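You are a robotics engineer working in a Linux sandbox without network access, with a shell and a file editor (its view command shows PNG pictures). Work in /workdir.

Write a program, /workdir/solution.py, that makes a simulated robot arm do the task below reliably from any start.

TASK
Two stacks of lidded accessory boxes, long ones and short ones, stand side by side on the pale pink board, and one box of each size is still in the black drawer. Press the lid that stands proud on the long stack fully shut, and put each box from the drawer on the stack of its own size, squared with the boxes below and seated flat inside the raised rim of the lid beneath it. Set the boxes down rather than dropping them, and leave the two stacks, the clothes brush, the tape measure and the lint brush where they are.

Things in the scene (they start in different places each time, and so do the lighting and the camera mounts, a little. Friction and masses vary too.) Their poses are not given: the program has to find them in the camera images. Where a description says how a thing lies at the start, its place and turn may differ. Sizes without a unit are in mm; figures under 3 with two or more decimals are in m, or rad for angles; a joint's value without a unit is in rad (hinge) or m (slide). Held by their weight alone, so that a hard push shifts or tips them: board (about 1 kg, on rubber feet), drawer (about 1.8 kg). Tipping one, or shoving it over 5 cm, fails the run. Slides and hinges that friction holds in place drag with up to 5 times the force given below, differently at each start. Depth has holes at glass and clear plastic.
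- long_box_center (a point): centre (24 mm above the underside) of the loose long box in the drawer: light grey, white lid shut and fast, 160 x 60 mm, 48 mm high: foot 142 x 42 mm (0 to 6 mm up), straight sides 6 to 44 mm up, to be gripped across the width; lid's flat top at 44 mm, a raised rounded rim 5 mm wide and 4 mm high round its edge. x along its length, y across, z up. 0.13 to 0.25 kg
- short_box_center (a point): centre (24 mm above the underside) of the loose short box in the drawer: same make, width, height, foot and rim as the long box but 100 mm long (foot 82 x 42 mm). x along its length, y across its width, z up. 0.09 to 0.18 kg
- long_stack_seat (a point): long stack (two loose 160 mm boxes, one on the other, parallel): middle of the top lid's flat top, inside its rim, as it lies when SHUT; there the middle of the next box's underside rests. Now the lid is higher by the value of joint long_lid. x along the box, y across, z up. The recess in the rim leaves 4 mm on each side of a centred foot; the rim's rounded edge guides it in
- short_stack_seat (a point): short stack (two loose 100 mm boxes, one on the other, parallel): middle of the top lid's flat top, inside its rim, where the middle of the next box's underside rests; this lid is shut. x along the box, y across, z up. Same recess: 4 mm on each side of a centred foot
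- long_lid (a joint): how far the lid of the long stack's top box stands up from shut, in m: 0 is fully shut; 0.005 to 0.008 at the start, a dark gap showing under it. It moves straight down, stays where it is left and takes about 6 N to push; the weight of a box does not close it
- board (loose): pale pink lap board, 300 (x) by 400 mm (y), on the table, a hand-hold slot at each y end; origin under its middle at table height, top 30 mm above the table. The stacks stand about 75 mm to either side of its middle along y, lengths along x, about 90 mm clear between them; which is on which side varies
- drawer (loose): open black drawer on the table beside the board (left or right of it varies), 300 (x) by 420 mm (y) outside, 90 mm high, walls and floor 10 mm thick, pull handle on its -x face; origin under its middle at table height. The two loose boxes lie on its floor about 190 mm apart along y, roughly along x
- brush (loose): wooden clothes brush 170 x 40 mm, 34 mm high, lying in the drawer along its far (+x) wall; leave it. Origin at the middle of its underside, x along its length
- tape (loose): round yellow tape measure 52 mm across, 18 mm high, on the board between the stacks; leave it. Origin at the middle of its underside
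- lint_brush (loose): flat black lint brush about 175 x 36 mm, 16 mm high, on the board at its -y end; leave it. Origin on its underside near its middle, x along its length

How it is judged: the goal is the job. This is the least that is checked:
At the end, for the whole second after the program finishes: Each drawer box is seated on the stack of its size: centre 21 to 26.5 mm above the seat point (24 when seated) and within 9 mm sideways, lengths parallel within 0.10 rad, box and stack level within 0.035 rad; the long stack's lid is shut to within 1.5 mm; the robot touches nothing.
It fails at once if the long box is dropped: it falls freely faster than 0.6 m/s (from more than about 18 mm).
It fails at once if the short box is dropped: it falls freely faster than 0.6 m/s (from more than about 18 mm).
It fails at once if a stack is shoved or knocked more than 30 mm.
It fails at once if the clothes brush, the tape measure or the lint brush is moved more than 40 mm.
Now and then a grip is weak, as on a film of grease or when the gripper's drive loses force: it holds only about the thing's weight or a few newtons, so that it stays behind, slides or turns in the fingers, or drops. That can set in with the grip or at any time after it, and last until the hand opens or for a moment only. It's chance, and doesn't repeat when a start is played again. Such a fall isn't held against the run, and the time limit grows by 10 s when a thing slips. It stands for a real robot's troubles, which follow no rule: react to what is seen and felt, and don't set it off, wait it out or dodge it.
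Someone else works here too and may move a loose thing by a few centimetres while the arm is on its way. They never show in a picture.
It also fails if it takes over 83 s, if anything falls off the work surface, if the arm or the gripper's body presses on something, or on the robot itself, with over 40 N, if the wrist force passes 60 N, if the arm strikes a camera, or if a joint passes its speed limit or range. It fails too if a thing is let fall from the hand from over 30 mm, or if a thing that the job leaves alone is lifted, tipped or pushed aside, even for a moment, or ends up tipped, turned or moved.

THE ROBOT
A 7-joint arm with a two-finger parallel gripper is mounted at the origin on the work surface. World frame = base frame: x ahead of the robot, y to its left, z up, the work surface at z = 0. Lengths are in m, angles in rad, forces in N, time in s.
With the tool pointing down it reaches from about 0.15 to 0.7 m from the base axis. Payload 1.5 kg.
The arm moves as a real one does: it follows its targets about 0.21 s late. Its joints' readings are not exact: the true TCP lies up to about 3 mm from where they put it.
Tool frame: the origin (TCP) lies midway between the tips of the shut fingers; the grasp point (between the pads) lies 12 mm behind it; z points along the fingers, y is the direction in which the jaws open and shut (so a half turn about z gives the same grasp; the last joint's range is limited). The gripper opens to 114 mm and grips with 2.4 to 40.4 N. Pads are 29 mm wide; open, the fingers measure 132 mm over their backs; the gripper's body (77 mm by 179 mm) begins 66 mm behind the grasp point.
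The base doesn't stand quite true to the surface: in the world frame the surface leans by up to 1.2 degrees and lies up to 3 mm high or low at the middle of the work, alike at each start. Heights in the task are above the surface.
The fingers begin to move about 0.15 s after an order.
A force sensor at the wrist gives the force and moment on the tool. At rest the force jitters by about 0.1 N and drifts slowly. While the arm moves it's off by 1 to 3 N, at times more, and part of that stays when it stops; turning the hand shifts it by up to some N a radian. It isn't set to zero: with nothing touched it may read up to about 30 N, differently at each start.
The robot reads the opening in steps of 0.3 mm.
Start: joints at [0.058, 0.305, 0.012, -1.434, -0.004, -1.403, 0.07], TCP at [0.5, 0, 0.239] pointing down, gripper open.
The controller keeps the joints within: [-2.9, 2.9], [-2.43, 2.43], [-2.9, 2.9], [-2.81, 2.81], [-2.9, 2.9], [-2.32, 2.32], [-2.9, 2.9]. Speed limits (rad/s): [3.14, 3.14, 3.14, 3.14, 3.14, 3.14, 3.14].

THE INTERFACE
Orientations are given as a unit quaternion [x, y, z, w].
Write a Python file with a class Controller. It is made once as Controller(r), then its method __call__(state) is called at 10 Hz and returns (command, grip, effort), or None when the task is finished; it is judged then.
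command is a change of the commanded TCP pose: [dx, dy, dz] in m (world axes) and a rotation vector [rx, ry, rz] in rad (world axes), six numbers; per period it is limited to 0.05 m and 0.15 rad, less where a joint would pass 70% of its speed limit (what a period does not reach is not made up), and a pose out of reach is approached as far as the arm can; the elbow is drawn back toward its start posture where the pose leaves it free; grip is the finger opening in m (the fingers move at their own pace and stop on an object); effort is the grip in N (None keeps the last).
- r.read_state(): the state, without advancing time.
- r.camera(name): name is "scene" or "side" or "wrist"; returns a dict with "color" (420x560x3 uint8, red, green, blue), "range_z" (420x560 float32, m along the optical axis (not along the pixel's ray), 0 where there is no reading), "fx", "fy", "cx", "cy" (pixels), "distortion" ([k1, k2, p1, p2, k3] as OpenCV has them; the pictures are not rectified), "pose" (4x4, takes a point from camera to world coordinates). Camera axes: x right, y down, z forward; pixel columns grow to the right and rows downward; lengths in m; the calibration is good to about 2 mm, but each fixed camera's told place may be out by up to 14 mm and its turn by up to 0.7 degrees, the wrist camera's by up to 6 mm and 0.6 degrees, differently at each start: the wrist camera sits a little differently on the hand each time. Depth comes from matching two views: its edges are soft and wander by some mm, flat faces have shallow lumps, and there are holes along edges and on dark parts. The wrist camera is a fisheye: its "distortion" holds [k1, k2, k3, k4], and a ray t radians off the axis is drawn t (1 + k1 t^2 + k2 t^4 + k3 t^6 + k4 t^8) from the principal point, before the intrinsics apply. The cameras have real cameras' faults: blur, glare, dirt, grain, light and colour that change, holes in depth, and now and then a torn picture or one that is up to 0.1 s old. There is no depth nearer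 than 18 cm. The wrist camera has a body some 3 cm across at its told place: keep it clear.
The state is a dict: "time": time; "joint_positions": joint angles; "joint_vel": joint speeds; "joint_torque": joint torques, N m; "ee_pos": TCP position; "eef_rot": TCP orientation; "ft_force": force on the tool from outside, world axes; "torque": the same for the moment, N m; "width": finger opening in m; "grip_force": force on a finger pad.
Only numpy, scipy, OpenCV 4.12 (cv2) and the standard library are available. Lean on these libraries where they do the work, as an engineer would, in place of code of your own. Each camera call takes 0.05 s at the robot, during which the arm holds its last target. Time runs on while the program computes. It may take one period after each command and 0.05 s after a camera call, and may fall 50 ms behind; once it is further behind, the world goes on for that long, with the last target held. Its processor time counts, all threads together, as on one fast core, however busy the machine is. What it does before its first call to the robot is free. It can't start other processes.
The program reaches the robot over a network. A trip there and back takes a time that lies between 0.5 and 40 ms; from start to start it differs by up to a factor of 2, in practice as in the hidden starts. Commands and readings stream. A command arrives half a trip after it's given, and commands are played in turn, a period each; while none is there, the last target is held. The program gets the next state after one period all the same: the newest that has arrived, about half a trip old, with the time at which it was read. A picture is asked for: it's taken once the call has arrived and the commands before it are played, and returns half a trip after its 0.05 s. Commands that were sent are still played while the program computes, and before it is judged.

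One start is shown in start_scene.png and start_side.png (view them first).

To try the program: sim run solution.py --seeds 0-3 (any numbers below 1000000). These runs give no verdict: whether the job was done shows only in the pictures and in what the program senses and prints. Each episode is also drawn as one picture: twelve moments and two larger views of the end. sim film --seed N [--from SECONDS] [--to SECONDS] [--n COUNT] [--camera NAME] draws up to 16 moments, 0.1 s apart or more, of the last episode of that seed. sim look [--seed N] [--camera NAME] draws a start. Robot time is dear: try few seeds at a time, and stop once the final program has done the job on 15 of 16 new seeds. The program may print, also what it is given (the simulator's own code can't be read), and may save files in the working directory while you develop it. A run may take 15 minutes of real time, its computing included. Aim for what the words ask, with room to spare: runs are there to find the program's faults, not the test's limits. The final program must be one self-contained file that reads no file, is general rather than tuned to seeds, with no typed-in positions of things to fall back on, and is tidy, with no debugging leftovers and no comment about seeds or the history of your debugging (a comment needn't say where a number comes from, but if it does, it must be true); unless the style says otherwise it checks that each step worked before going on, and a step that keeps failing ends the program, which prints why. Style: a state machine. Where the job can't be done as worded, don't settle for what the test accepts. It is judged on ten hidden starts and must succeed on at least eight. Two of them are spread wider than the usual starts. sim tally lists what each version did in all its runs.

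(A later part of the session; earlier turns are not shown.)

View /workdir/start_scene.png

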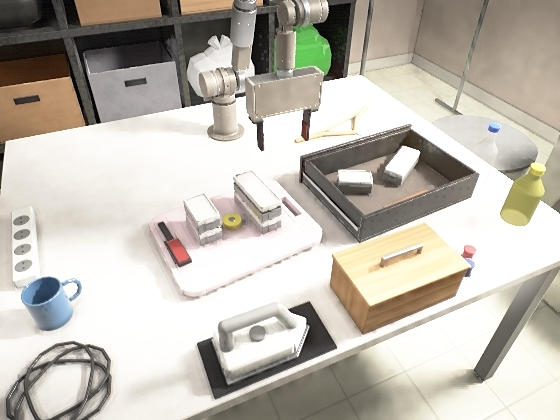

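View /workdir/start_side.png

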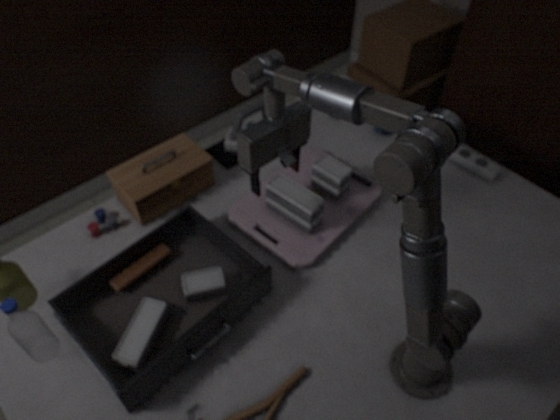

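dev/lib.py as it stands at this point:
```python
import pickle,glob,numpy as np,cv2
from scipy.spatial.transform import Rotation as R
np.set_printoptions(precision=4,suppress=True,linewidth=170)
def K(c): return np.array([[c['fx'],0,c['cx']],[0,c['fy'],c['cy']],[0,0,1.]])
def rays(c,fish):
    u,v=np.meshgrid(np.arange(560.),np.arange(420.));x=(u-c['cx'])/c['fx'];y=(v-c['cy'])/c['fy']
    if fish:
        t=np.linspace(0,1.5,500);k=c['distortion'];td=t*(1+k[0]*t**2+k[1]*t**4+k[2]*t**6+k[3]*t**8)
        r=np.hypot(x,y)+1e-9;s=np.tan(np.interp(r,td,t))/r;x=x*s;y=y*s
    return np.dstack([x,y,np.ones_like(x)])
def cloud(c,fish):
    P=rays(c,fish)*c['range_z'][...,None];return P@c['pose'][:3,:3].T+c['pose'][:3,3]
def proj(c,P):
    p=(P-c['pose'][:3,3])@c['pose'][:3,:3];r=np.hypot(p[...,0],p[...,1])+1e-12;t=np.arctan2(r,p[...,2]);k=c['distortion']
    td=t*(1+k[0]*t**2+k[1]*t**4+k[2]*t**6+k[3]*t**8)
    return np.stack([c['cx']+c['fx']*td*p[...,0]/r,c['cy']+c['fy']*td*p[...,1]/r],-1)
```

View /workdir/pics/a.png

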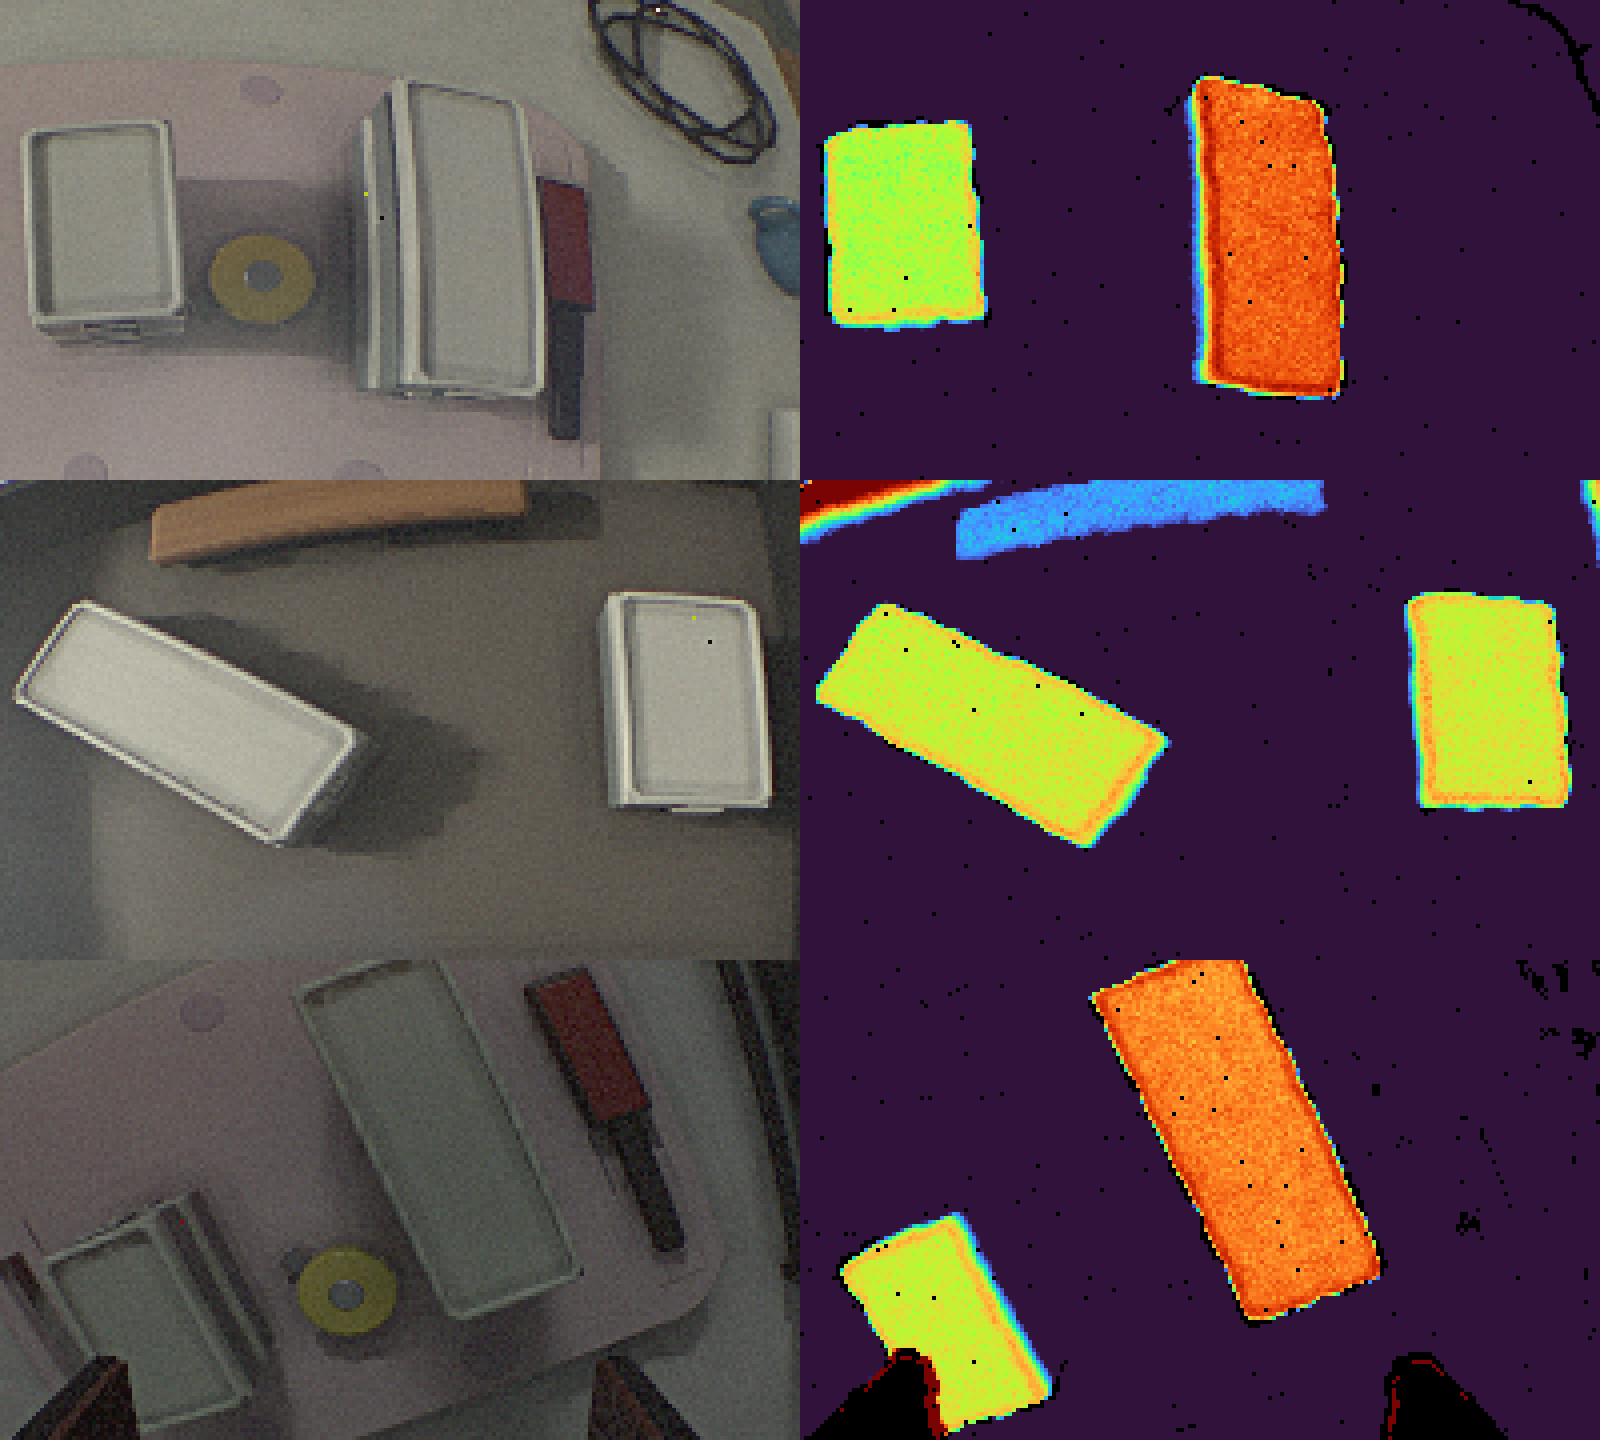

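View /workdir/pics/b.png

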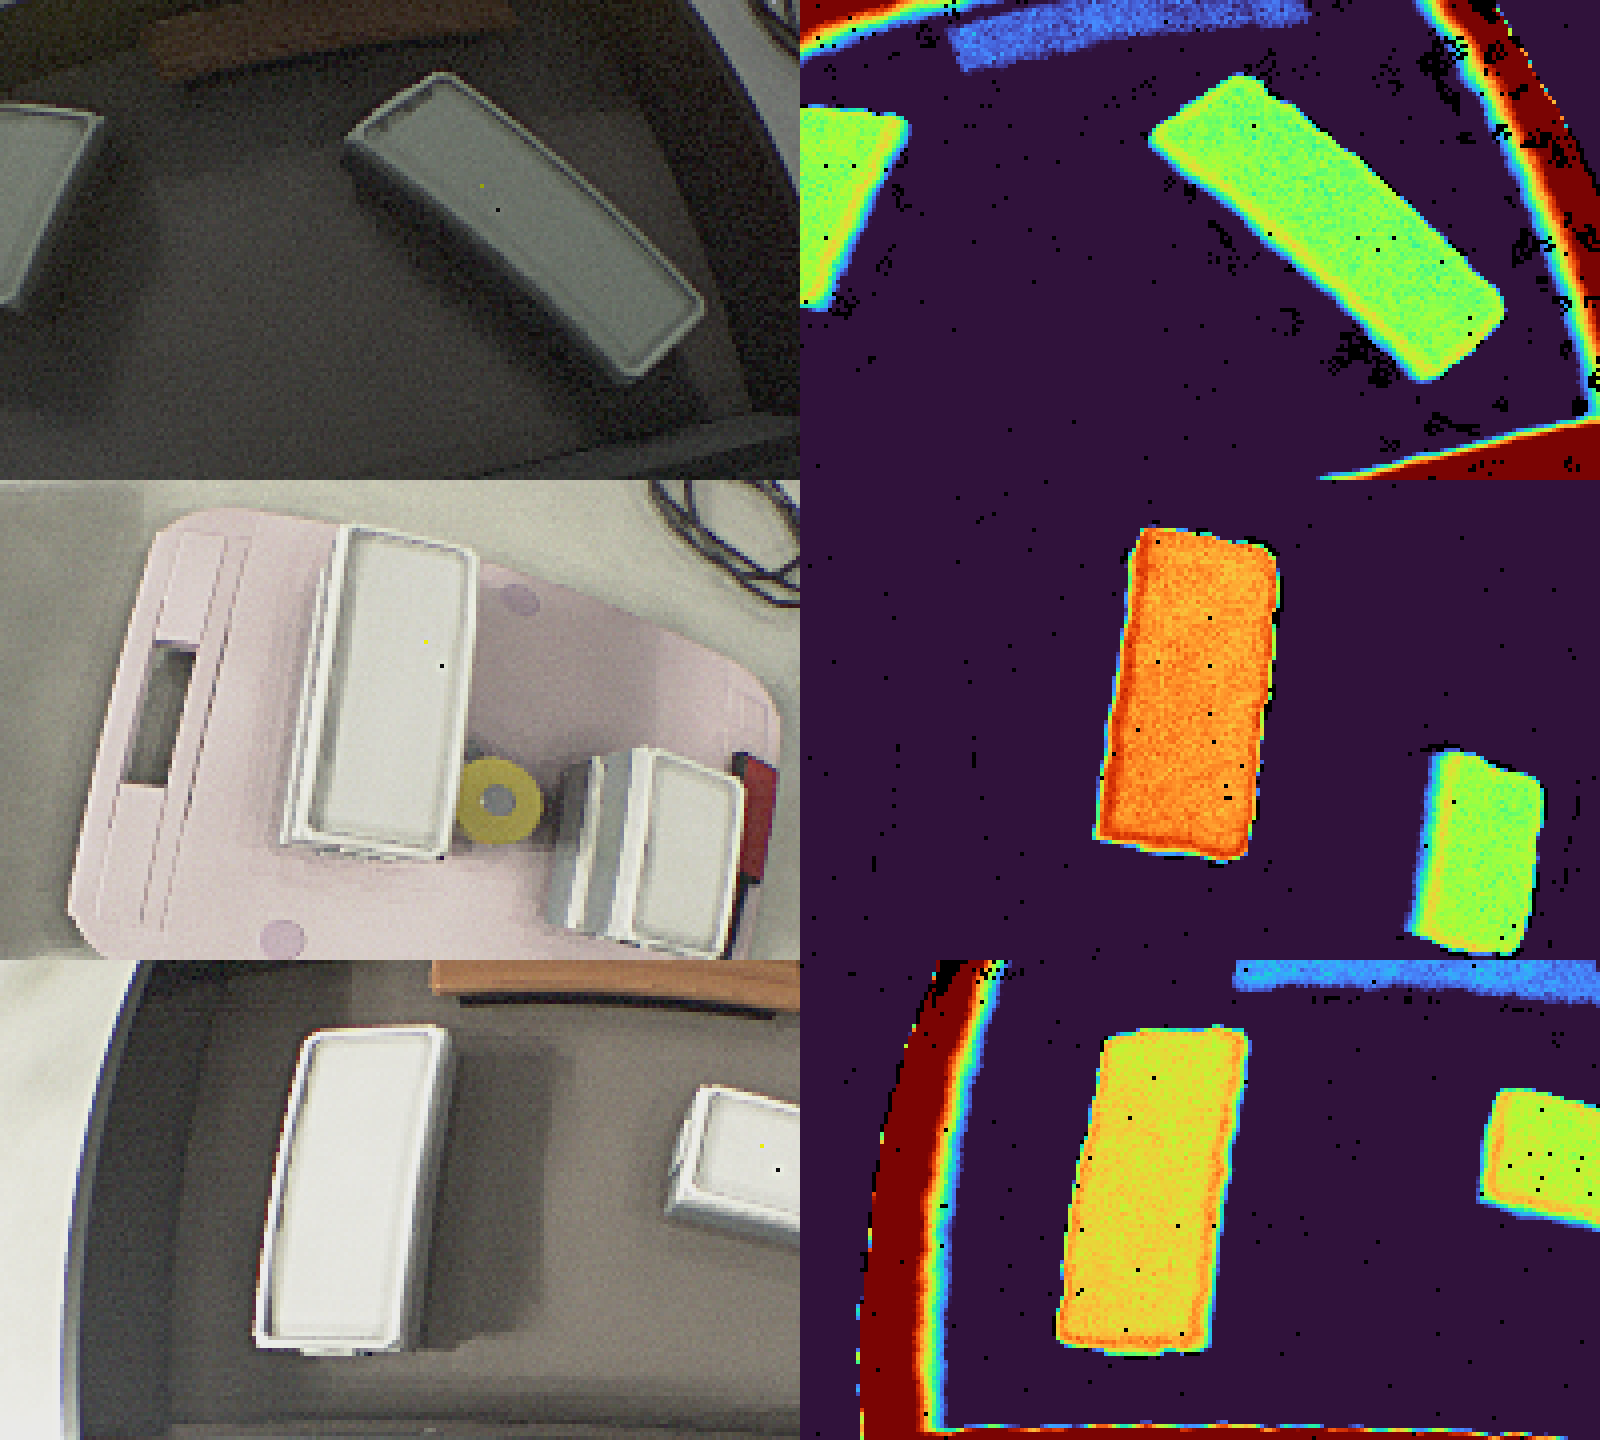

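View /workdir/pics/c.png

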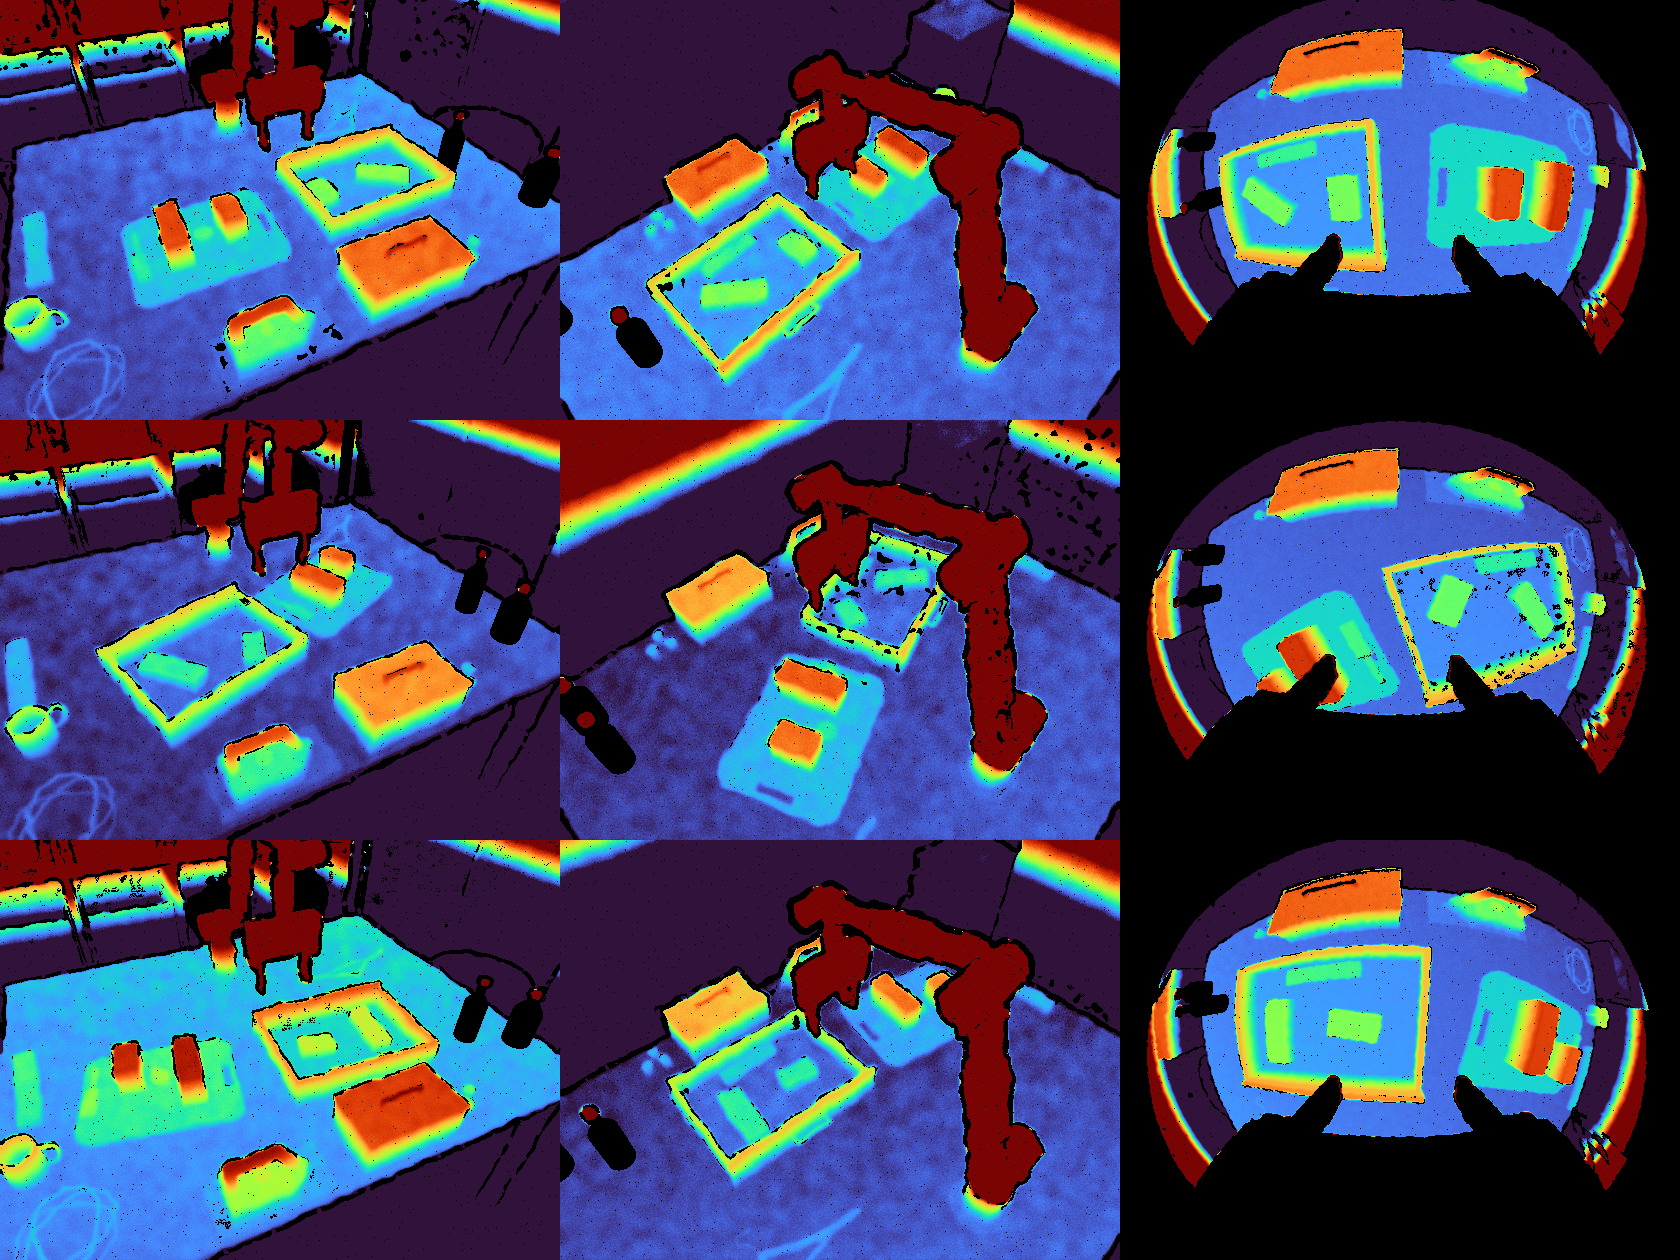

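```bash
cd /workdir; python3 -c "import scipy,numpy;print(scipy.__version__,numpy.__version__)"; cat > solution.py <<'E'
"""Shut the long stack's lid and stack the two drawer boxes, guided by the wrist camera."""
from dataclasses import dataclass

import cv2
import numpy as np
from scipy.optimize import least_squares
from scipy.spatial.transform import Rotation

cv2.setNumThreads(1)

LENGTH = {"long": 0.160, "short": 0.100}
WIDTH = 0.060
BOX_HEIGHT = 0.044
RIM_HEIGHT = 0.004
RIM_WIDTH = 0.005
BOARD_TOP = 0.030
SEAT_HEIGHT = BOARD_TOP + 2 * BOX_HEIGHT
UP = np.array([0.0, 0.0, 1.0])


def frame(position=(0, 0, 0), rotvec=(0, 0, 0)):
    pose = np.eye(4)
    pose[:3, :3] = Rotation.from_rotvec(rotvec).as_matrix()
    pose[:3, 3] = position
    return pose


def apply(pose, points):
    return points @ pose[:3, :3].T + pose[:3, 3]


def half_turn(angle):
    return (angle + np.pi / 2) % np.pi - np.pi / 2


def fit_plane(points, bands):
    """Slopes and offset (a, b, c) of z = a x + b y + c, refitted on ever narrower bands."""
    rows = np.c_[points[:, :2], np.ones(len(points))]
    plane = np.array([0.0, 0.0, np.median(points[:, 2])])
    for band in bands:
        near = np.abs(rows @ plane - points[:, 2]) < band
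        if near.sum() > 10:
            plane = np.linalg.lstsq(rows[near], points[near, 2], rcond=None)[0]
    return plane


@dataclass
class Lid:
    size: str
    centre: np.ndarray
    yaw: float
    slope: np.ndarray
    extent: np.ndarray


class View:
    rays = None

    def __init__(self, shot, pose):
        self.pose = pose
        self.matrix = np.array([[shot["fx"], 0, shot["cx"]], [0, shot["fy"], shot["cy"]], [0, 0, 1]])
        self.distortion = np.asarray(shot["distortion"], float)
        self.grey = cv2.cvtColor(shot["color"], cv2.COLOR_RGB2GRAY).astype(np.float32)
        depth = shot["range_z"]
        if View.rays is None:
            pixels = np.indices(depth.shape, np.float32)[::-1].reshape(2, -1).T[None]
            flat = cv2.fisheye.undistortPoints(np.ascontiguousarray(pixels), self.matrix, self.distortion)
            View.rays = np.dstack([flat.reshape(*depth.shape, 2), np.ones_like(depth)])
        depth = np.where(depth > 0, depth, cv2.medianBlur(depth, 3))
        self.valid = (depth > 0) & (np.abs(View.rays).max(axis=2) < 2.5)
        self.points = cv2.transform(View.rays * depth[..., None], pose[:3])

    def project(self, points):
        local = apply(np.linalg.inv(self.pose), points).reshape(1, -1, 3)
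        pixels = cv2.fisheye.distortPoints(local[..., :2] / local[..., 2:], self.matrix, self.distortion)
        return pixels.reshape(*points.shape[:-1], 2)

    def surface(self, height=0.0):
        points = self.points[::3, ::3][self.valid[::3, ::3]]
        near = np.linalg.norm(points[:, :2] - self.pose[:2, 3], axis=1) < 0.45
        points = points[near & (np.abs(points[:, 2] - height) < 0.022)]
        return fit_plane(points, (0.015, 0.008, 0.005, 0.003, 0.002, 0.002))

    def lids(self):
        smooth = cv2.blur(self.points, (3, 3))
        du, dv = (cv2.Sobel(smooth, -1, *axis) for axis in ((1, 0), (0, 1)))
        normal = np.cross(dv, du)
        level = normal[..., 2] > 0.8 * np.linalg.norm(normal, axis=2)
        height = self.points[..., 2]
        mask = (level & self.valid & (height > 0.036) & (height < 0.19)).astype(np.uint8)
        mask = cv2.morphologyEx(mask, cv2.MORPH_OPEN, np.ones((3, 3), np.uint8))
        count, labels, stats, _ = cv2.connectedComponentsWithStats(mask, connectivity=4)
        found = []
        for index in range(1, count):
            u, v, w, h, area = stats[index]
            if area > 80:
                window = np.s_[max(v - 10, 0):v + h + 10, max(u - 10, 0):u + w + 10]
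                found.append(self.measure(window, labels[window] == index))
        return [lid for lid in found if lid]

    def measure(self, window, core):
        points = self.points[window]
        plane = fit_plane(points[core], (0.03, 0.004, 0.002))
        above = points[..., 2] - points[..., :2] @ plane[:2] - plane[2]
        mask = (self.valid[window] & (above > -0.005) & (above < 0.008)).astype(np.uint8)
        mask &= cv2.dilate(core.astype(np.uint8), np.ones((15, 15), np.uint8))
        mask = cv2.morphologyEx(mask, cv2.MORPH_OPEN, np.ones((3, 3), np.uint8))
        contours = cv2.findContours(mask, cv2.RETR_EXTERNAL, cv2.CHAIN_APPROX_NONE)[0]
        if not contours:
            return None
        u, v = max(contours, key=cv2.contourArea)[:, 0].T
        outline = points[v, u, :2]
        middle, sides, angle = cv2.minAreaRect(outline)
        yaw = np.radians(angle) + (np.pi / 2 if sides[0] < sides[1] else 0)
        if not (0.045 < min(sides) < 0.08 and 0.08 < max(sides) < 0.19):
            return None

        def local(xy, x, y, turn):
            return (xy - (x, y)) @ frame(rotvec=UP * turn)[:2, :2]

        def gaps(p):
            return (np.abs(local(outline, *p[:3])) - p[3:] / 2).max(axis=1)

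        fit = least_squares(gaps, [*middle, yaw, max(sides), min(sides)], loss="soft_l1",
                            f_scale=0.001, x_scale=[1, 1, 15, 1, 1], max_nfev=15)
        extent = fit.x[3:]
        size = min(LENGTH, key=lambda name: abs(LENGTH[name] - extent[0]))
        if np.abs(extent - (LENGTH[size], WIDTH)).max() > 0.014 or np.median(np.abs(fit.fun)) > 0.0025:
            return None
        inner = (np.abs(local(points[..., :2], *fit.x[:3])) < extent / 2 - 0.009).all(axis=2) & (mask > 0)
        if inner.sum() < 30:
            return None
        plane = fit_plane(points[inner], (0.03, 0.003))
        centre = np.array([*fit.x[:2], plane @ (*fit.x[:2], 1)])
        return Lid(size, centre, half_turn(fit.x[2]), plane[:2], extent)
E
cat > dev/t1.py <<'E'
from lib import *
import sys,time;sys.path.insert(0,'/workdir')
from solution import *
for k,f in enumerate(sorted(glob.glob('data/c0*'))):
    pics,log=pickle.load(open(f,'rb'));print(f)
    for tag,n,c,st in pics:
        if n!='wrist':continue
        t=time.time();v=View(c,c['pose']);L=v.lids();t=time.time()-t
        print(tag,v.surface(),'%.3f'%t)
        for l in sorted(L,key=lambda l:l.centre[1]):print('    ',l.size,l.centre,'%.3f'%l.yaw,l.slope,l.extent)
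E
python3 dev/t1.py
```

```text
1.16.1 2.3.5
data/c0_215228075.pkl
start [-0.0049  0.0007  0.0053] 0.127
     long [ 0.5441 -0.3332  0.1289] -0.016 [-0.0024 -0.0029] [0.1518 0.057 ]
     short [ 0.5407 -0.185   0.1207] 0.051 [-0.0019 -0.0004] [0.0954 0.0604]
     short [0.5139 0.1089 0.0563] 0.040 [-0.0053  0.0009] [0.0983 0.058 ]
     long [0.5144 0.3148 0.0557] 0.967 [-0.0057 -0.0029] [0.1569 0.0573]
0 [0.0164 0.0068 0.001 ] 0.085
     short [ 0.5399 -0.1851  0.1217] 0.050 [-0.0086 -0.0034] [0.0959 0.0651]
     short [0.5141 0.1123 0.0573] 0.051 [-0.0086 -0.0006] [0.0984 0.0575]
     long [0.5137 0.3179 0.057 ] 0.965 [-0.0048 -0.0045] [0.1576 0.056 ]
0 [0.0168 0.0065 0.0009] 0.078
     short [ 0.5384 -0.1873  0.1216] 0.034 [-0.0073  0.0073] [0.0937 0.0681]
     short [0.5144 0.1126 0.0573] 0.055 [-0.0028 -0.0016] [0.099  0.0568]
     long [0.5139 0.3181 0.057 ] 0.965 [-0.0086 -0.0005] [0.1572 0.0558]
1 [ 0.0206  0.0097 -0.0004] 0.069
     short [0.5141 0.1128 0.057 ] 0.046 [-0.0058 -0.0039] [0.0988 0.0579]
     long [0.5136 0.3181 0.0568] 0.963 [-0.0058 -0.0009] [0.1586 0.0564]
1 [ 0.0204  0.0095 -0.0003] 0.074
     short [0.514  0.1123 0.057 ] 0.050 [-0.0047 -0.0018] [0.0984 0.0592]
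     long [0.5139 0.3185 0.0568] 0.962 [-0.0104  0.0023] [0.1593 0.0567]
2 [ 0.0201 -0.0081  0.003 ] 0.064
     short [0.5143 0.1101 0.057 ] 0.024 [0.0049 0.0009] [0.0861 0.0594]
     long [0.521  0.317  0.0578] 0.969 [-0.0005  0.0052] [0.1568 0.0571]
2 [ 0.0193 -0.0085  0.0036] 0.057
     short [0.5159 0.1108 0.0571] 0.034 [ 0.     -0.0004] [0.0877 0.0582]
     long [0.5211 0.3171 0.0577] 0.961 [0.0005 0.0028] [0.1569 0.0571]
3 [-0.0044 -0.0039  0.0042] 0.121
     long [ 0.5429 -0.3345  0.1289] -0.015 [-0.0024 -0.0061] [0.1559 0.0576]
     short [ 0.5381 -0.1865  0.1205] 0.050 [-0.0055 -0.0043] [0.0967 0.0556]
     short [0.5127 0.1088 0.0555] 0.022 [ 0.0008 -0.0023] [0.0949 0.0639]
     long [0.5131 0.3146 0.0546] 0.966 [-0.0175  0.0002] [0.1621 0.0587]
3 [-0.0044 -0.0039  0.0043] 0.101
     long [ 0.5437 -0.3344  0.1289] -0.022 [-0.0037 -0.0012] [0.1568 0.057 ]
     short [ 0.5381 -0.1861  0.1204] 0.056 [-0.0082 -0.0085] [0.096  0.0559]
     short [0.5121 0.1065 0.0555] 0.059 [-0.0092 -0.0061] [0.0947 0.0558]
     long [0.5124 0.315  0.0547] 0.978 [-0.0169  0.0009] [0.1628 0.0594]
4 [-0.0044 -0.0037  0.0039] 0.072
     short [0.5129 0.1123 0.0552] 0.033 [-0.0006  0.0024] [0.0953 0.0607]
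     long [0.5128 0.3139 0.0545] 0.955 [-0.0119 -0.004 ] [0.1572 0.0594]
4 [-0.0041 -0.0035  0.0039] 0.075
     short [0.5128 0.1117 0.0551] 0.120 [ 0.0014 -0.0099] [0.0984 0.0532]
     long [0.5132 0.3126 0.0546] 0.947 [-0.0196  0.0017] [0.1535 0.0582]
5 [-0.01    0.002   0.0074] 0.062
     long [ 0.5445 -0.3283  0.127 ] -0.013 [-0.0089  0.0029] [0.1573 0.0559]
     short [ 0.5399 -0.1809  0.1195] 0.066 [-0.0072  0.004 ] [0.0987 0.0566]
5 [-0.0098  0.0021  0.0073] 0.063
     long [ 0.5445 -0.3285  0.127 ] -0.019 [-0.0102  0.0071] [0.1572 0.0562]
     short [ 0.539  -0.1809  0.1195] 0.065 [-0.0077  0.    ] [0.097  0.0566]
data/c0_215228275.pkl
start [-0.0296 -0.0095  0.0213] 0.079
     long [ 0.542  -0.3151  0.0526] 0.820 [-0.0085  0.0064] [0.1608 0.0579]
     short [ 0.5529 -0.0963  0.0538] -0.322 [-0.0057  0.006 ] [0.0982 0.0587]
0 [-0.0089  0.0064  0.0037] 0.076
     long [ 0.5431 -0.3169  0.0513] 0.839 [-0.018   0.0142] [0.1613 0.0622]
     short [ 0.5541 -0.0946  0.0529] -0.331 [-0.0115  0.0218] [0.0974 0.0577]
     long [0.4183 0.171  0.1275] 0.404 [-0.008  0.006] [0.1575 0.0571]
     short [0.3275 0.2956 0.1218] 0.416 [-0.0049  0.0034] [0.0984 0.053 ]
0 [-0.0089  0.0062  0.0037] 0.082
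     long [ 0.543  -0.3168  0.0514] 0.831 [-0.0157  0.0137] [0.1655 0.0593]
     short [ 0.5551 -0.0953  0.0528] -0.342 [-0.013   0.0155] [0.1006 0.0583]
     long [0.4189 0.171  0.1275] 0.404 [-0.0086  0.007 ] [0.1567 0.057 ]
     short [0.3273 0.2963 0.1217] 0.435 [-0.0071  0.0028] [0.0991 0.0547]
1 [-0.0086  0.0061  0.004 ] 0.061
     short [ 0.5549 -0.0948  0.0533] -0.315 [-0.0074  0.0038] [0.1003 0.0588]
     long [0.4194 0.1705 0.1279] 0.402 [-0.007   0.0055] [0.1583 0.0577]
1 [-0.0086  0.0059  0.0041] 0.054
     short [ 0.5543 -0.0962  0.0533] -0.323 [-0.0039  0.0061] [0.1003 0.0615]
     long [0.4192 0.1708 0.128 ] 0.404 [-0.0083  0.0055] [0.1589 0.0577]
2 [-0.0072  0.0017  0.0041] 0.063
     long [0.4205 0.1651 0.1277] 0.401 [-0.0064  0.002 ] [0.1546 0.0586]
     short [0.3263 0.2911 0.1214] 0.370 [-0.006   0.0023] [0.0995 0.0584]
2 [-0.0072  0.0017  0.0041] 0.053
     long [0.4204 0.1652 0.1278] 0.396 [-0.0056 -0.0025] [0.1544 0.0582]
     short [0.3267 0.2912 0.1213] 0.366 [-0.0066  0.0044] [0.0996 0.0582]
3 [0.0118 0.0125 0.0025] 0.059
     long [ 0.5407 -0.314   0.0536] 0.821 [-0.0022  0.002 ] [0.1577 0.0585]
     short [ 0.5505 -0.0957  0.0542] -0.332 [-0.008   0.0034] [0.097  0.0594]
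3 [0.0117 0.0125 0.0024] 0.068
     long [ 0.5408 -0.3141  0.0536] 0.815 [-0.0009  0.002 ] [0.1572 0.0591]
     short [ 0.5515 -0.0954  0.0542] -0.339 [-0.0083  0.0011] [0.0978 0.0603]
     short [0.3223 0.3002 0.1219] 0.325 [ 0.0001 -0.0122] [0.095  0.0615]
4 [0.0214 0.0165 0.0019] 0.065
     long [ 0.5408 -0.3149  0.0539] 0.822 [-0.0123  0.0098] [0.1611 0.0603]
     short [ 0.5509 -0.0957  0.0547] -0.358 [-0.0056  0.0055] [0.0975 0.0592]
     long [0.4143 0.17   0.1287] 0.399 [ 0.0033 -0.0086] [0.1567 0.058 ]
4 [0.0213 0.0163 0.0019] 0.076
     long [ 0.5407 -0.3143  0.0539] 0.824 [-0.0098  0.0072] [0.1597 0.0595]
     short [ 0.5509 -0.0955  0.0547] -0.335 [-0.0051  0.0015] [0.0971 0.0595]
     short [0.379  0.0758 0.0365] 0.388 [ 0.1405 -0.338 ] [0.0992 0.0562]
     long [0.4137 0.1727 0.1287] 0.403 [-0.0032  0.0002] [0.1567 0.0637]
5 [0.0167 0.0253 0.0057] 0.047
     long [ 0.5462 -0.3145  0.0537] 0.809 [0.0004 0.0013] [0.1585 0.0587]
5 [0.0173 0.0248 0.0054] 0.047
     long [ 0.5469 -0.3139  0.0537] 0.813 [-0.0037  0.0068] [0.1598 0.0592]
data/c0_215228730.pkl
start [0.0016 0.039  0.0059] 0.063
     short [ 0.4693 -0.4152  0.1171] -0.087 [0.0012 0.0296] [0.0957 0.0576]
     long [ 0.5357 -0.2771  0.1244] -0.119 [-0.0068  0.0189] [0.1535 0.0593]
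     short [0.5431 0.0878 0.0577] 1.386 [-0.0109  0.0099] [0.0989 0.0566]
     long [0.5366 0.2694 0.0598] -0.089 [-0.0081  0.0127] [0.1555 0.0596]
0 [0.0169 0.0056 0.    ] 0.060
     short [0.5443 0.0915 0.0558] 1.403 [-0.015  0.014] [0.098  0.0572]
     long [0.5363 0.2726 0.0581] -0.094 [-0.007   0.0111] [0.1565 0.0582]
0 [0.0165 0.0056 0.0002] 0.053
     short [0.5447 0.0909 0.0559] 1.397 [-0.0085  0.0168] [0.0984 0.0582]
     long [0.5363 0.2717 0.0581] -0.090 [-0.0096  0.0178] [0.1568 0.0569]
1 [ 0.0206  0.006  -0.0012] 0.061
     short [0.5454 0.0907 0.056 ] 1.403 [-0.0034  0.0128] [0.0978 0.0597]
     long [0.5363 0.2716 0.0582] -0.096 [-0.007   0.0142] [0.1572 0.0592]
1 [ 0.0214  0.0061 -0.0016] 0.051
     short [0.545  0.0903 0.056 ] 1.424 [-0.0068  0.0131] [0.0994 0.059 ]
     long [0.5381 0.2712 0.0582] -0.090 [-0.0067  0.0087] [0.161  0.0578]
2 [ 0.0012 -0.0114  0.0105] 0.045
     long [0.5423 0.2687 0.0569] -0.103 [-0.0124  0.0065] [0.1596 0.0576]
2 [ 0.0008 -0.0105  0.0104] 0.042
     long [0.5425 0.2685 0.0569] -0.104 [-0.0129  0.0006] [0.1602 0.0578]
3 [-0.0065  0.0093  0.0078] 0.078
     short [ 0.4662 -0.4158  0.1196] -0.135 [-0.0067  0.0101] [0.0958 0.0594]
     long [ 0.5328 -0.2756  0.1266] -0.123 [-0.0062  0.0177] [0.1564 0.0573]
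     short [0.5419 0.0881 0.0595] 1.391 [ 0.0015 -0.0004] [0.097  0.0555]
     long [0.5351 0.2718 0.061 ] -0.145 [-0.0061 -0.0039] [0.1557 0.0649]
3 [-0.0065  0.0093  0.0078] 0.084
     short [ 0.4663 -0.4158  0.1197] -0.131 [-0.0083  0.0062] [0.0972 0.0593]
     long [ 0.5334 -0.2763  0.1265] -0.134 [-0.0057  0.0179] [0.1565 0.0583]
     short [0.5424 0.0906 0.0594] 1.392 [-0.0177  0.0083] [0.1033 0.0574]
     long [0.5334 0.2739 0.0609] -0.107 [-0.0075 -0.0008] [0.1573 0.0659]
4 [-0.0065  0.0099  0.008 ] 0.067
     short [ 0.4665 -0.4169  0.1198] -0.126 [-0.008   0.0036] [0.0967 0.0601]
     short [ 0.498  -0.2717  0.1269] -0.123 [-0.002  0.013] [0.0865 0.0576]
     short [0.5423 0.0882 0.0594] 1.405 [-0.0054  0.0109] [0.1022 0.0551]
4 [-0.0067  0.0097  0.008 ] 0.063
     short [ 0.4666 -0.4169  0.1197] -0.129 [-0.0068  0.0049] [0.097  0.0595]
     short [ 0.4979 -0.2721  0.1269] -0.128 [-0.0034  0.0101] [0.086  0.0578]
     short [0.5423 0.0886 0.0595] 1.407 [-0.0099  0.0134] [0.1043 0.0568]
5 [0.003  0.0052 0.0025] 0.053
     short [ 0.468  -0.4103  0.1205] -0.137 [0.0028 0.0027] [0.0985 0.0569]
     long [ 0.5346 -0.2721  0.1276] -0.130 [0.001 0.002] [0.1568 0.0561]
5 [0.0029 0.0056 0.0025] 0.052
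     short [ 0.4682 -0.4109  0.1205] -0.132 [0.0027 0.0042] [0.0996 0.0575]
     long [ 0.5351 -0.2721  0.1275] -0.127 [0.0024 0.0047] [0.1576 0.0566]
```

```bash
cd /workdir; cp solution.py dev/percep0.py; cat > dev/exp1_tail.py <<'E'

import pickle,time
def ransac(view):
    p=view.points[::4,::4][view.valid[::4,::4]]
    p=p[(np.linalg.norm(p[:,:2]-view.pose[:2,3],axis=1)<.45)&(abs(p[:,2])<.025)]
    rows=np.c_[p[:,:2],np.ones(len(p))];rng=np.random.default_rng(0)
    i=rng.integers(len(p),size=(100,3));pl=(np.linalg.pinv(rows[i])@p[i][...,2:])[...,0]
    pl=pl[(abs(pl@rows.T-p[:,2])<.002).sum(1).argmax()]
    for _ in range(3):
        n=abs(rows@pl-p[:,2])<.003;pl=np.linalg.lstsq(rows[n],p[n,2],rcond=None)[0]
    return pl
DOWN=Rotation.from_rotvec([np.pi,0,0])
class Controller:
    def __init__(s,r):
        s.r=r;s.log=[];s.pics=[];s.g=s.run();s.grip=.114;s.eff=40;s.tag=''
    def __call__(s,st):
        s.st=st;c=next(s.g,None)
        s.log.append(dict(st,cmd=s.p.copy(),tag=s.tag))
        if c is None:
            pickle.dump((s.pics,s.log),open('/workdir/data/e1_%d.pkl'%int(time.time()*1000%1e9),'wb'));return None
        return c,s.grip,s.eff
    def look(s,tag):
        c=s.r.camera('wrist');s.pics.append((tag,'wrist',dict(c),s.r.read_state()));return View(c,c['pose'])
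    def move(s,p,yaw,v=.3,settle=6):
        Rt=Rotation.from_rotvec(UP*yaw)*DOWN;p=np.array(p,float)
        dp=p-s.p;dv=(Rt*s.R.inv()).as_rotvec();u0=0
        n=int(max(4,15*np.linalg.norm(dp)/v,15*np.linalg.norm(dv)/1.3))
        for i in range(1,n+1):
            t=i/n;u=t*t*(3-2*t);s.p=s.p+dp*(u-u0)
            yield np.r_[dp*(u-u0),dv*(u-u0)]
            u0=u
        s.R=Rt
        yield from s.wait(settle)
    def wait(s,n):
        for i in range(n): yield np.zeros(6)
    def sync(s):
        print('sync',s.st['ee_pos']-s.p,(Rotation.from_quat(s.st['eef_rot'])*s.R.inv()).as_rotvec())
        s.p=np.array(s.st['ee_pos']);s.R=Rotation.from_quat(s.st['eef_rot'])
    def over(s,l,yaw,tag,h=.055):
        yield from s.move(l.centre+[-.084*np.cos(yaw),-.084*np.sin(yaw),max(h,.15-l.centre[2])],yaw)
        for i in range(2):
            v=s.look(tag);m=min(v.lids(),key=lambda a:np.linalg.norm(a.centre-l.centre));print(tag,m,ransac(v))
        return m
    def push(s,step,F):
        f0=s.st['ft_force'][2];z0=s.p[2]
        while s.st['ft_force'][2]-f0<F and s.p[2]>z0-.045:
            s.p=s.p-UP*step;yield np.r_[0,0,-step,0,0,0]
        yield from s.wait(8)
    def run(s):
        np.set_printoptions(precision=4,suppress=True)
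        s.p=np.array(s.st['ee_pos']);s.R=Rotation.from_quat(s.st['eef_rot'])
        yield from s.move((.38,0,.32),0);s.sync()
        v=s.look('survey');L=v.lids();print(ransac(v),L)
        st={l.size:l for l in L if l.centre[2]>.1};bx={l.size:l for l in L if .045<l.centre[2]<.07}
        l=st['long']
        a=yield from s.over(l,l.yaw-np.sign(l.centre[1])*-1.5,'cal')
        b=yield from s.over(l,l.yaw,'long');s.sync()
        s.grip=0
        yield from s.move(b.centre+UP*.012,b.yaw)
        s.tag='press';yield from s.push(.0004,30);s.tag=''
        s.grip=.084
        yield from s.move(b.centre+UP*.03,b.yaw,settle=0)
        for k in('long','short'):
            t=yield from s.over(st[k],st[k].yaw,'stack')
            yield from s.move(s.p*[1,1,0]+UP*.2,t.yaw,settle=0)
            yield from s.move(bx[k].centre*[1,1,0]+UP*.2,bx[k].yaw,settle=0)
            b=yield from s.over(bx[k],bx[k].yaw,'box')
            yield from s.move(b.centre+UP*.04,b.yaw)
            m=min(s.look('hover').lids(),key=lambda a:np.linalg.norm(a.centre-b.centre));print('hover',m)
            yield from s.move(b.centre-UP*.030,b.yaw,v=.1)
            s.look('open');s.grip=0;s.tag='close';yield from s.wait(10);s.tag='';s.look('held');print(s.st['width'],s.st['grip_force'])
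            yield from s.move(b.centre*[1,1,0]+UP*.175,b.yaw);s.look('held')
            side=np.array([-np.sin(t.yaw),np.cos(t.yaw),0])*np.sign(b.centre[1]-t.centre[1])
            yield from s.move(t.centre+UP*.055+side*.11,t.yaw);print('side',s.look('side').lids())
            yield from s.move(t.centre+UP*.028,t.yaw);s.look('above');s.sync()
            s.tag='place';yield from s.push(.0006,6);s.tag='';s.look('down');print('placed',s.st['ee_pos']-t.centre)
            s.grip=.084;yield from s.wait(8)
            yield from s.move(t.centre+UP*.09,t.yaw,settle=0)
            t.centre[2]+=.044
            yield from s.over(t,t.yaw,'done')
E
cat dev/percep0.py dev/exp1_tail.py > dev/exp1.py; sim run dev/exp1.py --seeds 0-1
```

```text
seed 0: ran (64.33 s, 0.36 s of it while the program computed)
  peaks (forces smoothed over 0.04 s; joint_speed as a share of its limit): {'wrist_N': 33.53, 'joint_speed': 0.45}
  printed:
    sync [ 0.0002 -0.0031  0.    ] [-0.0053  0.0005 -0.0037]
    [-0.007   0.0117  0.0064] [Lid(size='long', centre=array([ 0.5349, -0.2753,  0.1244]), yaw=np.float64(-0.12598119375618655), slope=array([-0.0069,  0.0129]), extent=array([0.1533, 0.0589])), Lid(size='long', centre=array([0.5362, 0.2714, 0.06  ]), yaw=np.float64(-0.08094006249443453), slope=array([-0.0106,  0.0149]), extent=array([0.1563, 0.0582])), Lid(size='short', centre=array([0.5427, 0.0893, 0.0579]), yaw=np.float64(1.4078081328879088), slope=array([-0.0071,  0.007 ]), extent=array([0.0988, 0.0562])), Lid(size='short', centre=array([ 0.468 , -0.4134,  0.1173]), yaw=np.float64(-0.13147238008669326), slope=array([0.0011, 0.0301]), extent=array([0.0929, 0.0564]))]
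    cal Lid(size='long', centre=array([ 0.5349, -0.2725,  0.1266]), yaw=np.float64(-0.1261671214461586), slope=array([0.003 , 0.0051]), extent=array([0.1571, 0.0567])) [0.0034 0.0048 0.0013]
    cal Lid(size='long', centre=array([ 0.5346, -0.2725,  0.1266]), yaw=np.float64(-0.12495988491672883), slope=array([0.0031, 0.0047]), extent=array([0.159 , 0.0567])) [0.0032 0.0044 0.0012]
    long Lid(size='long', centre=array([ 0.5333, -0.2776,  0.1269]), yaw=np.float64(-0.13419451479094313), slope=array([-0.0054,  0.011 ]), extent=array([0.1568, 0.0574])) [-0.0057  0.0104  0.008 ]
    long Lid(size='long', centre=array([ 0.5329, -0.2774,  0.1269]), yaw=np.float64(-0.1303377709164666), slope=array([-0.0059,  0.0108]), extent=array([0.1578, 0.0574])) [-0.0055  0.0103  0.0078]
    sync [-0.0004 -0.0006  0.0005] [-0.0005 -0.001  -0.0004]
    stack Lid(size='long', centre=array([ 0.5326, -0.2757,  0.1206]), yaw=np.float64(-0.13458706590047065), slope=array([-0.004,  0.012]), extent=array([0.1592, 0.0572])) [-0.0054  0.0101  0.0077]
    stack Lid(size='long', centre=array([ 0.5325, -0.2758,  0.1207]), yaw=np.float64(-0.13913042621205207), slope=array([-0.0065,  0.0088]), extent=array([0.1586, 0.0571])) [-0.0057  0.0102  0.0079]
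    box Lid(size='long', centre=array([0.538 , 0.2709, 0.0573]), yaw=np.float64(-0.0914804120943522), slope=array([-0.0088,  0.0135]), extent=array([0.1598, 0.0584])) [-0.0077  0.0124  0.004 ]
    box Lid(size='long', centre=array([0.5383, 0.2709, 0.0573]), yaw=np.float64(-0.09347602190113768), slope=array([-0.0078,  0.01  ]), extent=array([0.16  , 0.0577])) [-0.0075  0.0123  0.0038]
    hover Lid(size='long', centre=array([0.5362, 0.2696, 0.0574]), yaw=np.float64(-0.09158696538338518), slope=array([-0.0077,  0.0117]), extent=array([0.1624, 0.0583]))
    0.059877999999999994 39.99470874667168
    side [Lid(size='long', centre=array([ 0.5338, -0.2764,  0.1197]), yaw=np.float64(-0.13328455655284444), slope=array([-0.005 ,  0.0098]), extent=array([0.1588, 0.0597])), Lid(size='short', centre=array([0.5428, 0.0876, 0.0593]), yaw=np.float64(1.3892621203339708), slope=array([-0.0099,  0.0083]), extent=array([0.1025, 0.0574])), Lid(size='short', centre=array([ 0.4671, -0.4176,  0.1187]), yaw=np.float64(-0.10408054553652413), slope=array([-0.0022,  0.0103]), extent=array([0.0979, 0.059 ]))]
    sync [ 0.0011  0.0019 -0.0001] [ 0.0006 -0.0003  0.0024]
    placed [0.0003 0.0002 0.0132]
    done Lid(size='long', centre=array([ 0.5327, -0.2771,  0.1648]), yaw=np.float64(-0.13693842844675874), slope=array([-0.0052,  0.0086]), extent=array([0.1566, 0.0565])) [-0.0055  0.0101  0.0076]
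    done Lid(size='long', centre=array([ 0.5324, -0.2769,  0.1648]), yaw=np.float64(-0.1406261995489526), slope=array([-0.0055,  0.0115]), extent=array([0.157 , 0.0572])) [-0.0057  0.0103  0.0079]
    stack Lid(size='short', centre=array([ 0.4637, -0.4166,  0.1209]), yaw=np.float64(-0.12955677558134937), slope=array([-0.007 ,  0.0111]), extent=array([0.099 , 0.0571])) [-0.0055  0.0096  0.0086]
    stack Lid(size='short', centre=array([ 0.4644, -0.4168,  0.1209]), yaw=np.float64(-0.13413671435659147), slope=array([-0.0061,  0.009 ]), extent=array([0.0986, 0.0569])) [-0.0057  0.0096  0.0088]
    box Lid(size='short', centre=array([0.5482, 0.0856, 0.0571]), yaw=np.float64(1.389248138705681), slope=array([-0.0118,  0.0041]), extent=array([0.0996, 0.0574])) [-0.0126  0.0034  0.0202]
    box Lid(size='short', centre=array([0.5481, 0.0856, 0.057 ]), yaw=np.float64(1.3996281295773185), slope=array([-0.0135,  0.0016]), extent=array([0.0997, 0.0585])) [-0.0125  0.0033  0.0202]
    hover Lid(size='short', centre=array([0.5489, 0.0854, 0.057 ]), yaw=np.float64(1.3882889397225027), slope=array([-0.0123,  0.005 ]), extent=array([0.1009, 0.0588]))
    0.059877999999999994 39.89889398217201
    side [Lid(size='long', centre=array([ 0.5183, -0.4137,  0.0863]), yaw=np.float64(-0.21919725347289898), slope=array([-0.1436, -0.5423]), extent=array([0.1578, 0.0461])), Lid(size='short', centre=array([ 0.4572, -0.4765,  0.0916]), yaw=np.float64(-0.16710692854891818), slope=array([-0.0012,  0.0401]), extent=array([0.0958, 0.0478]))]
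    sync [-0.0003 -0.001   0.0002] [-0.0006 -0.0006 -0.0012]
    placed [-0.0027 -0.0056 -0.0141]
    done Lid(size='short', centre=array([ 0.4664, -0.4203,  0.1257]), yaw=np.float64(-0.0938504274172125), slope=array([-0.0812, -0.1464]), extent=array([0.0969, 0.0567])) [-0.0055  0.0096  0.0085]
    done Lid(size='short', centre=array([ 0.4663, -0.4204,  0.1257]), yaw=np.float64(-0.10572247713201044), slope=array([-0.0829, -0.1428]), extent=array([0.098 , 0.0573])) [-0.0054  0.0096  0.0085]
seed 1: ran (62.71 s, 0.26 s of it while the program computed)
  peaks (forces smoothed over 0.04 s; joint_speed as a share of its limit): {'wrist_N': 33.61, 'joint_speed': 0.48}
  printed:
    sync [ 0.0002 -0.003   0.0001] [-0.0053  0.0005 -0.0036]
    [-0.0076  0.0053  0.0036] [Lid(size='short', centre=array([ 0.5527, -0.0949,  0.0534]), yaw=np.float64(-0.32601029712434304), slope=array([ 0.0024, -0.0094]), extent=array([0.0983, 0.0556])), Lid(size='long', centre=array([ 0.5411, -0.3142,  0.0521]), yaw=np.float64(0.8068422763474703), slope=array([-0.0059,  0.0075]), extent=array([0.162 , 0.0597])), Lid(size='long', centre=array([0.4171, 0.1712, 0.1277]), yaw=np.float64(0.399458126299423), slope=array([-0.0097,  0.0125]), extent=array([0.1556, 0.0589])), Lid(size='short', centre=array([0.3241, 0.2975, 0.1219]), yaw=np.float64(0.38695910457721405), slope=array([-0.0015, -0.0038]), extent=array([0.095 , 0.0592]))]
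    cal Lid(size='long', centre=array([0.4191, 0.163 , 0.128 ]), yaw=np.float64(0.40049966158840733), slope=array([-0.0056,  0.0009]), extent=array([0.1598, 0.057 ])) [-0.0052  0.001   0.0035]
    cal Lid(size='long', centre=array([0.4187, 0.163 , 0.128 ]), yaw=np.float64(0.39833808026576123), slope=array([-0.0044,  0.0009]), extent=array([0.159 , 0.0566])) [-0.0053  0.001   0.0036]
    long Lid(size='long', centre=array([0.4179, 0.1694, 0.1282]), yaw=np.float64(0.40254580408760665), slope=array([-0.0082,  0.0047]), extent=array([0.1576, 0.0573])) [-0.0086  0.0044  0.0046]
    long Lid(size='long', centre=array([0.4187, 0.1699, 0.1282]), yaw=np.float64(0.39828338821862075), slope=array([-0.0079,  0.0037]), extent=array([0.158 , 0.0578])) [-0.009   0.0046  0.0047]
    sync [ 0.0002 -0.0003  0.0003] [ 0.0005 -0.0012 -0.0022]
    stack Lid(size='long', centre=array([0.4172, 0.1711, 0.121 ]), yaw=np.float64(0.4012948853683125), slope=array([-0.0091,  0.0056]), extent=array([0.1586, 0.0572])) [-0.0086  0.0041  0.0047]
    stack Lid(size='long', centre=array([0.4171, 0.1712, 0.1209]), yaw=np.float64(0.3988004060952324), slope=array([-0.009,  0.004]), extent=array([0.1571, 0.0576])) [-0.0087  0.0044  0.0047]
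    box Lid(size='long', centre=array([ 0.5368, -0.318 ,  0.0538]), yaw=np.float64(0.8196448249457973), slope=array([-0.0081,  0.0013]), extent=array([0.1585, 0.0576])) [-0.0075  0.0003  0.0035]
    box Lid(size='long', centre=array([ 0.5371, -0.3176,  0.0538]), yaw=np.float64(0.8179589652192956), slope=array([-0.0062,  0.0004]), extent=array([0.1595, 0.0578])) [-0.0073  0.0004  0.0034]
    hover Lid(size='long', centre=array([ 0.5368, -0.3192,  0.0542]), yaw=np.float64(0.8173986377519542), slope=array([-0.0075,  0.0025]), extent=array([0.1614, 0.0589]))
    0.059877999999999994 39.96074616909027
    side [Lid(size='long', centre=array([0.4173, 0.1707, 0.1211]), yaw=np.float64(0.3961610308822352), slope=array([-0.0077,  0.0052]), extent=array([0.1568, 0.0595])), Lid(size='short', centre=array([ 0.5517, -0.0984,  0.0541]), yaw=np.float64(-0.3373091323915567), slope=array([-0.01  ,  0.0033]), extent=array([0.0984, 0.0618])), Lid(size='short', centre=array([0.3252, 0.2961, 0.1224]), yaw=np.float64(0.3548585726052438), slope=array([-0.0054,  0.0025]), extent=array([0.1001, 0.0591]))]
    sync [-0.     -0.0005 -0.0003] [-0.0008  0.0001  0.0021]
    placed [-0.0003 -0.0004  0.013 ]
    done Lid(size='long', centre=array([0.4153, 0.1749, 0.1651]), yaw=np.float64(0.4008749526265274), slope=array([-0.0088,  0.0061]), extent=array([0.1585, 0.057 ])) [-0.0087  0.0045  0.0044]
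    done Lid(size='long', centre=array([0.4153, 0.1747, 0.1651]), yaw=np.float64(0.40297689227372735), slope=array([-0.0082,  0.0045]), extent=array([0.1585, 0.0572])) [-0.0089  0.0044  0.0045]
    stack Lid(size='short', centre=array([0.3262, 0.2979, 0.1218]), yaw=np.float64(0.361398999772754), slope=array([-0.0077,  0.0021]), extent=array([0.0993, 0.0583])) [-0.01    0.0052  0.0043]
    stack Lid(size='short', centre=array([0.3269, 0.298 , 0.1218]), yaw=np.float64(0.36641182683273454), slope=array([-0.0093,  0.0046]), extent=array([0.0984, 0.0579])) [-0.0098  0.005   0.0043]
    box Lid(size='short', centre=array([ 0.553 , -0.0956,  0.0547]), yaw=np.float64(-0.34346044462246716), slope=array([-0.0074,  0.0035]), extent=array([0.0986, 0.0583])) [-0.0072  0.0052  0.0154]
    box Lid(size='short', centre=array([ 0.5533, -0.0952,  0.0546]), yaw=np.float64(-0.3527817258658903), slope=array([-0.0077,  0.0052]), extent=array([0.0987, 0.0583])) [-0.0075  0.0047  0.0155]
    hover Lid(size='short', centre=array([ 0.5519, -0.0966,  0.0548]), yaw=np.float64(-0.34500585990868426), slope=array([-0.0063,  0.0054]), extent=array([0.1021, 0.059 ]))
    0.059877999999999994 39.988944455981255
    side [Lid(size='short', centre=array([0.2701, 0.3941, 0.0875]), yaw=np.float64(0.5760803125057365), slope=array([ 0.0403, -0.139 ]), extent=array([0.0909, 0.0467]))]
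    sync [0.0002 0.     0.0004] [ 0.0008 -0.001  -0.0028]
    placed [-0.0004  0.0002 -0.0174]
    done Lid(size='short', centre=array([0.3286, 0.2945, 0.1243]), yaw=np.float64(0.3967961046425268), slope=array([-0.069 ,  0.1276]), extent=array([0.0988, 0.0582])) [-0.0096  0.005   0.0041]
    done Lid(size='short', centre=array([0.3285, 0.2944, 0.1243]), yaw=np.float64(0.3958912470964602), slope=array([-0.0677,  0.1264]), extent=array([0.0985, 0.0581])) [-0.0099  0.0051  0.0041]
seed 0 drawn, picture: /workdir/pics/film_5_0.png
seed 1 drawn, picture: /workdir/pics/film_5_1.png
2 run
```

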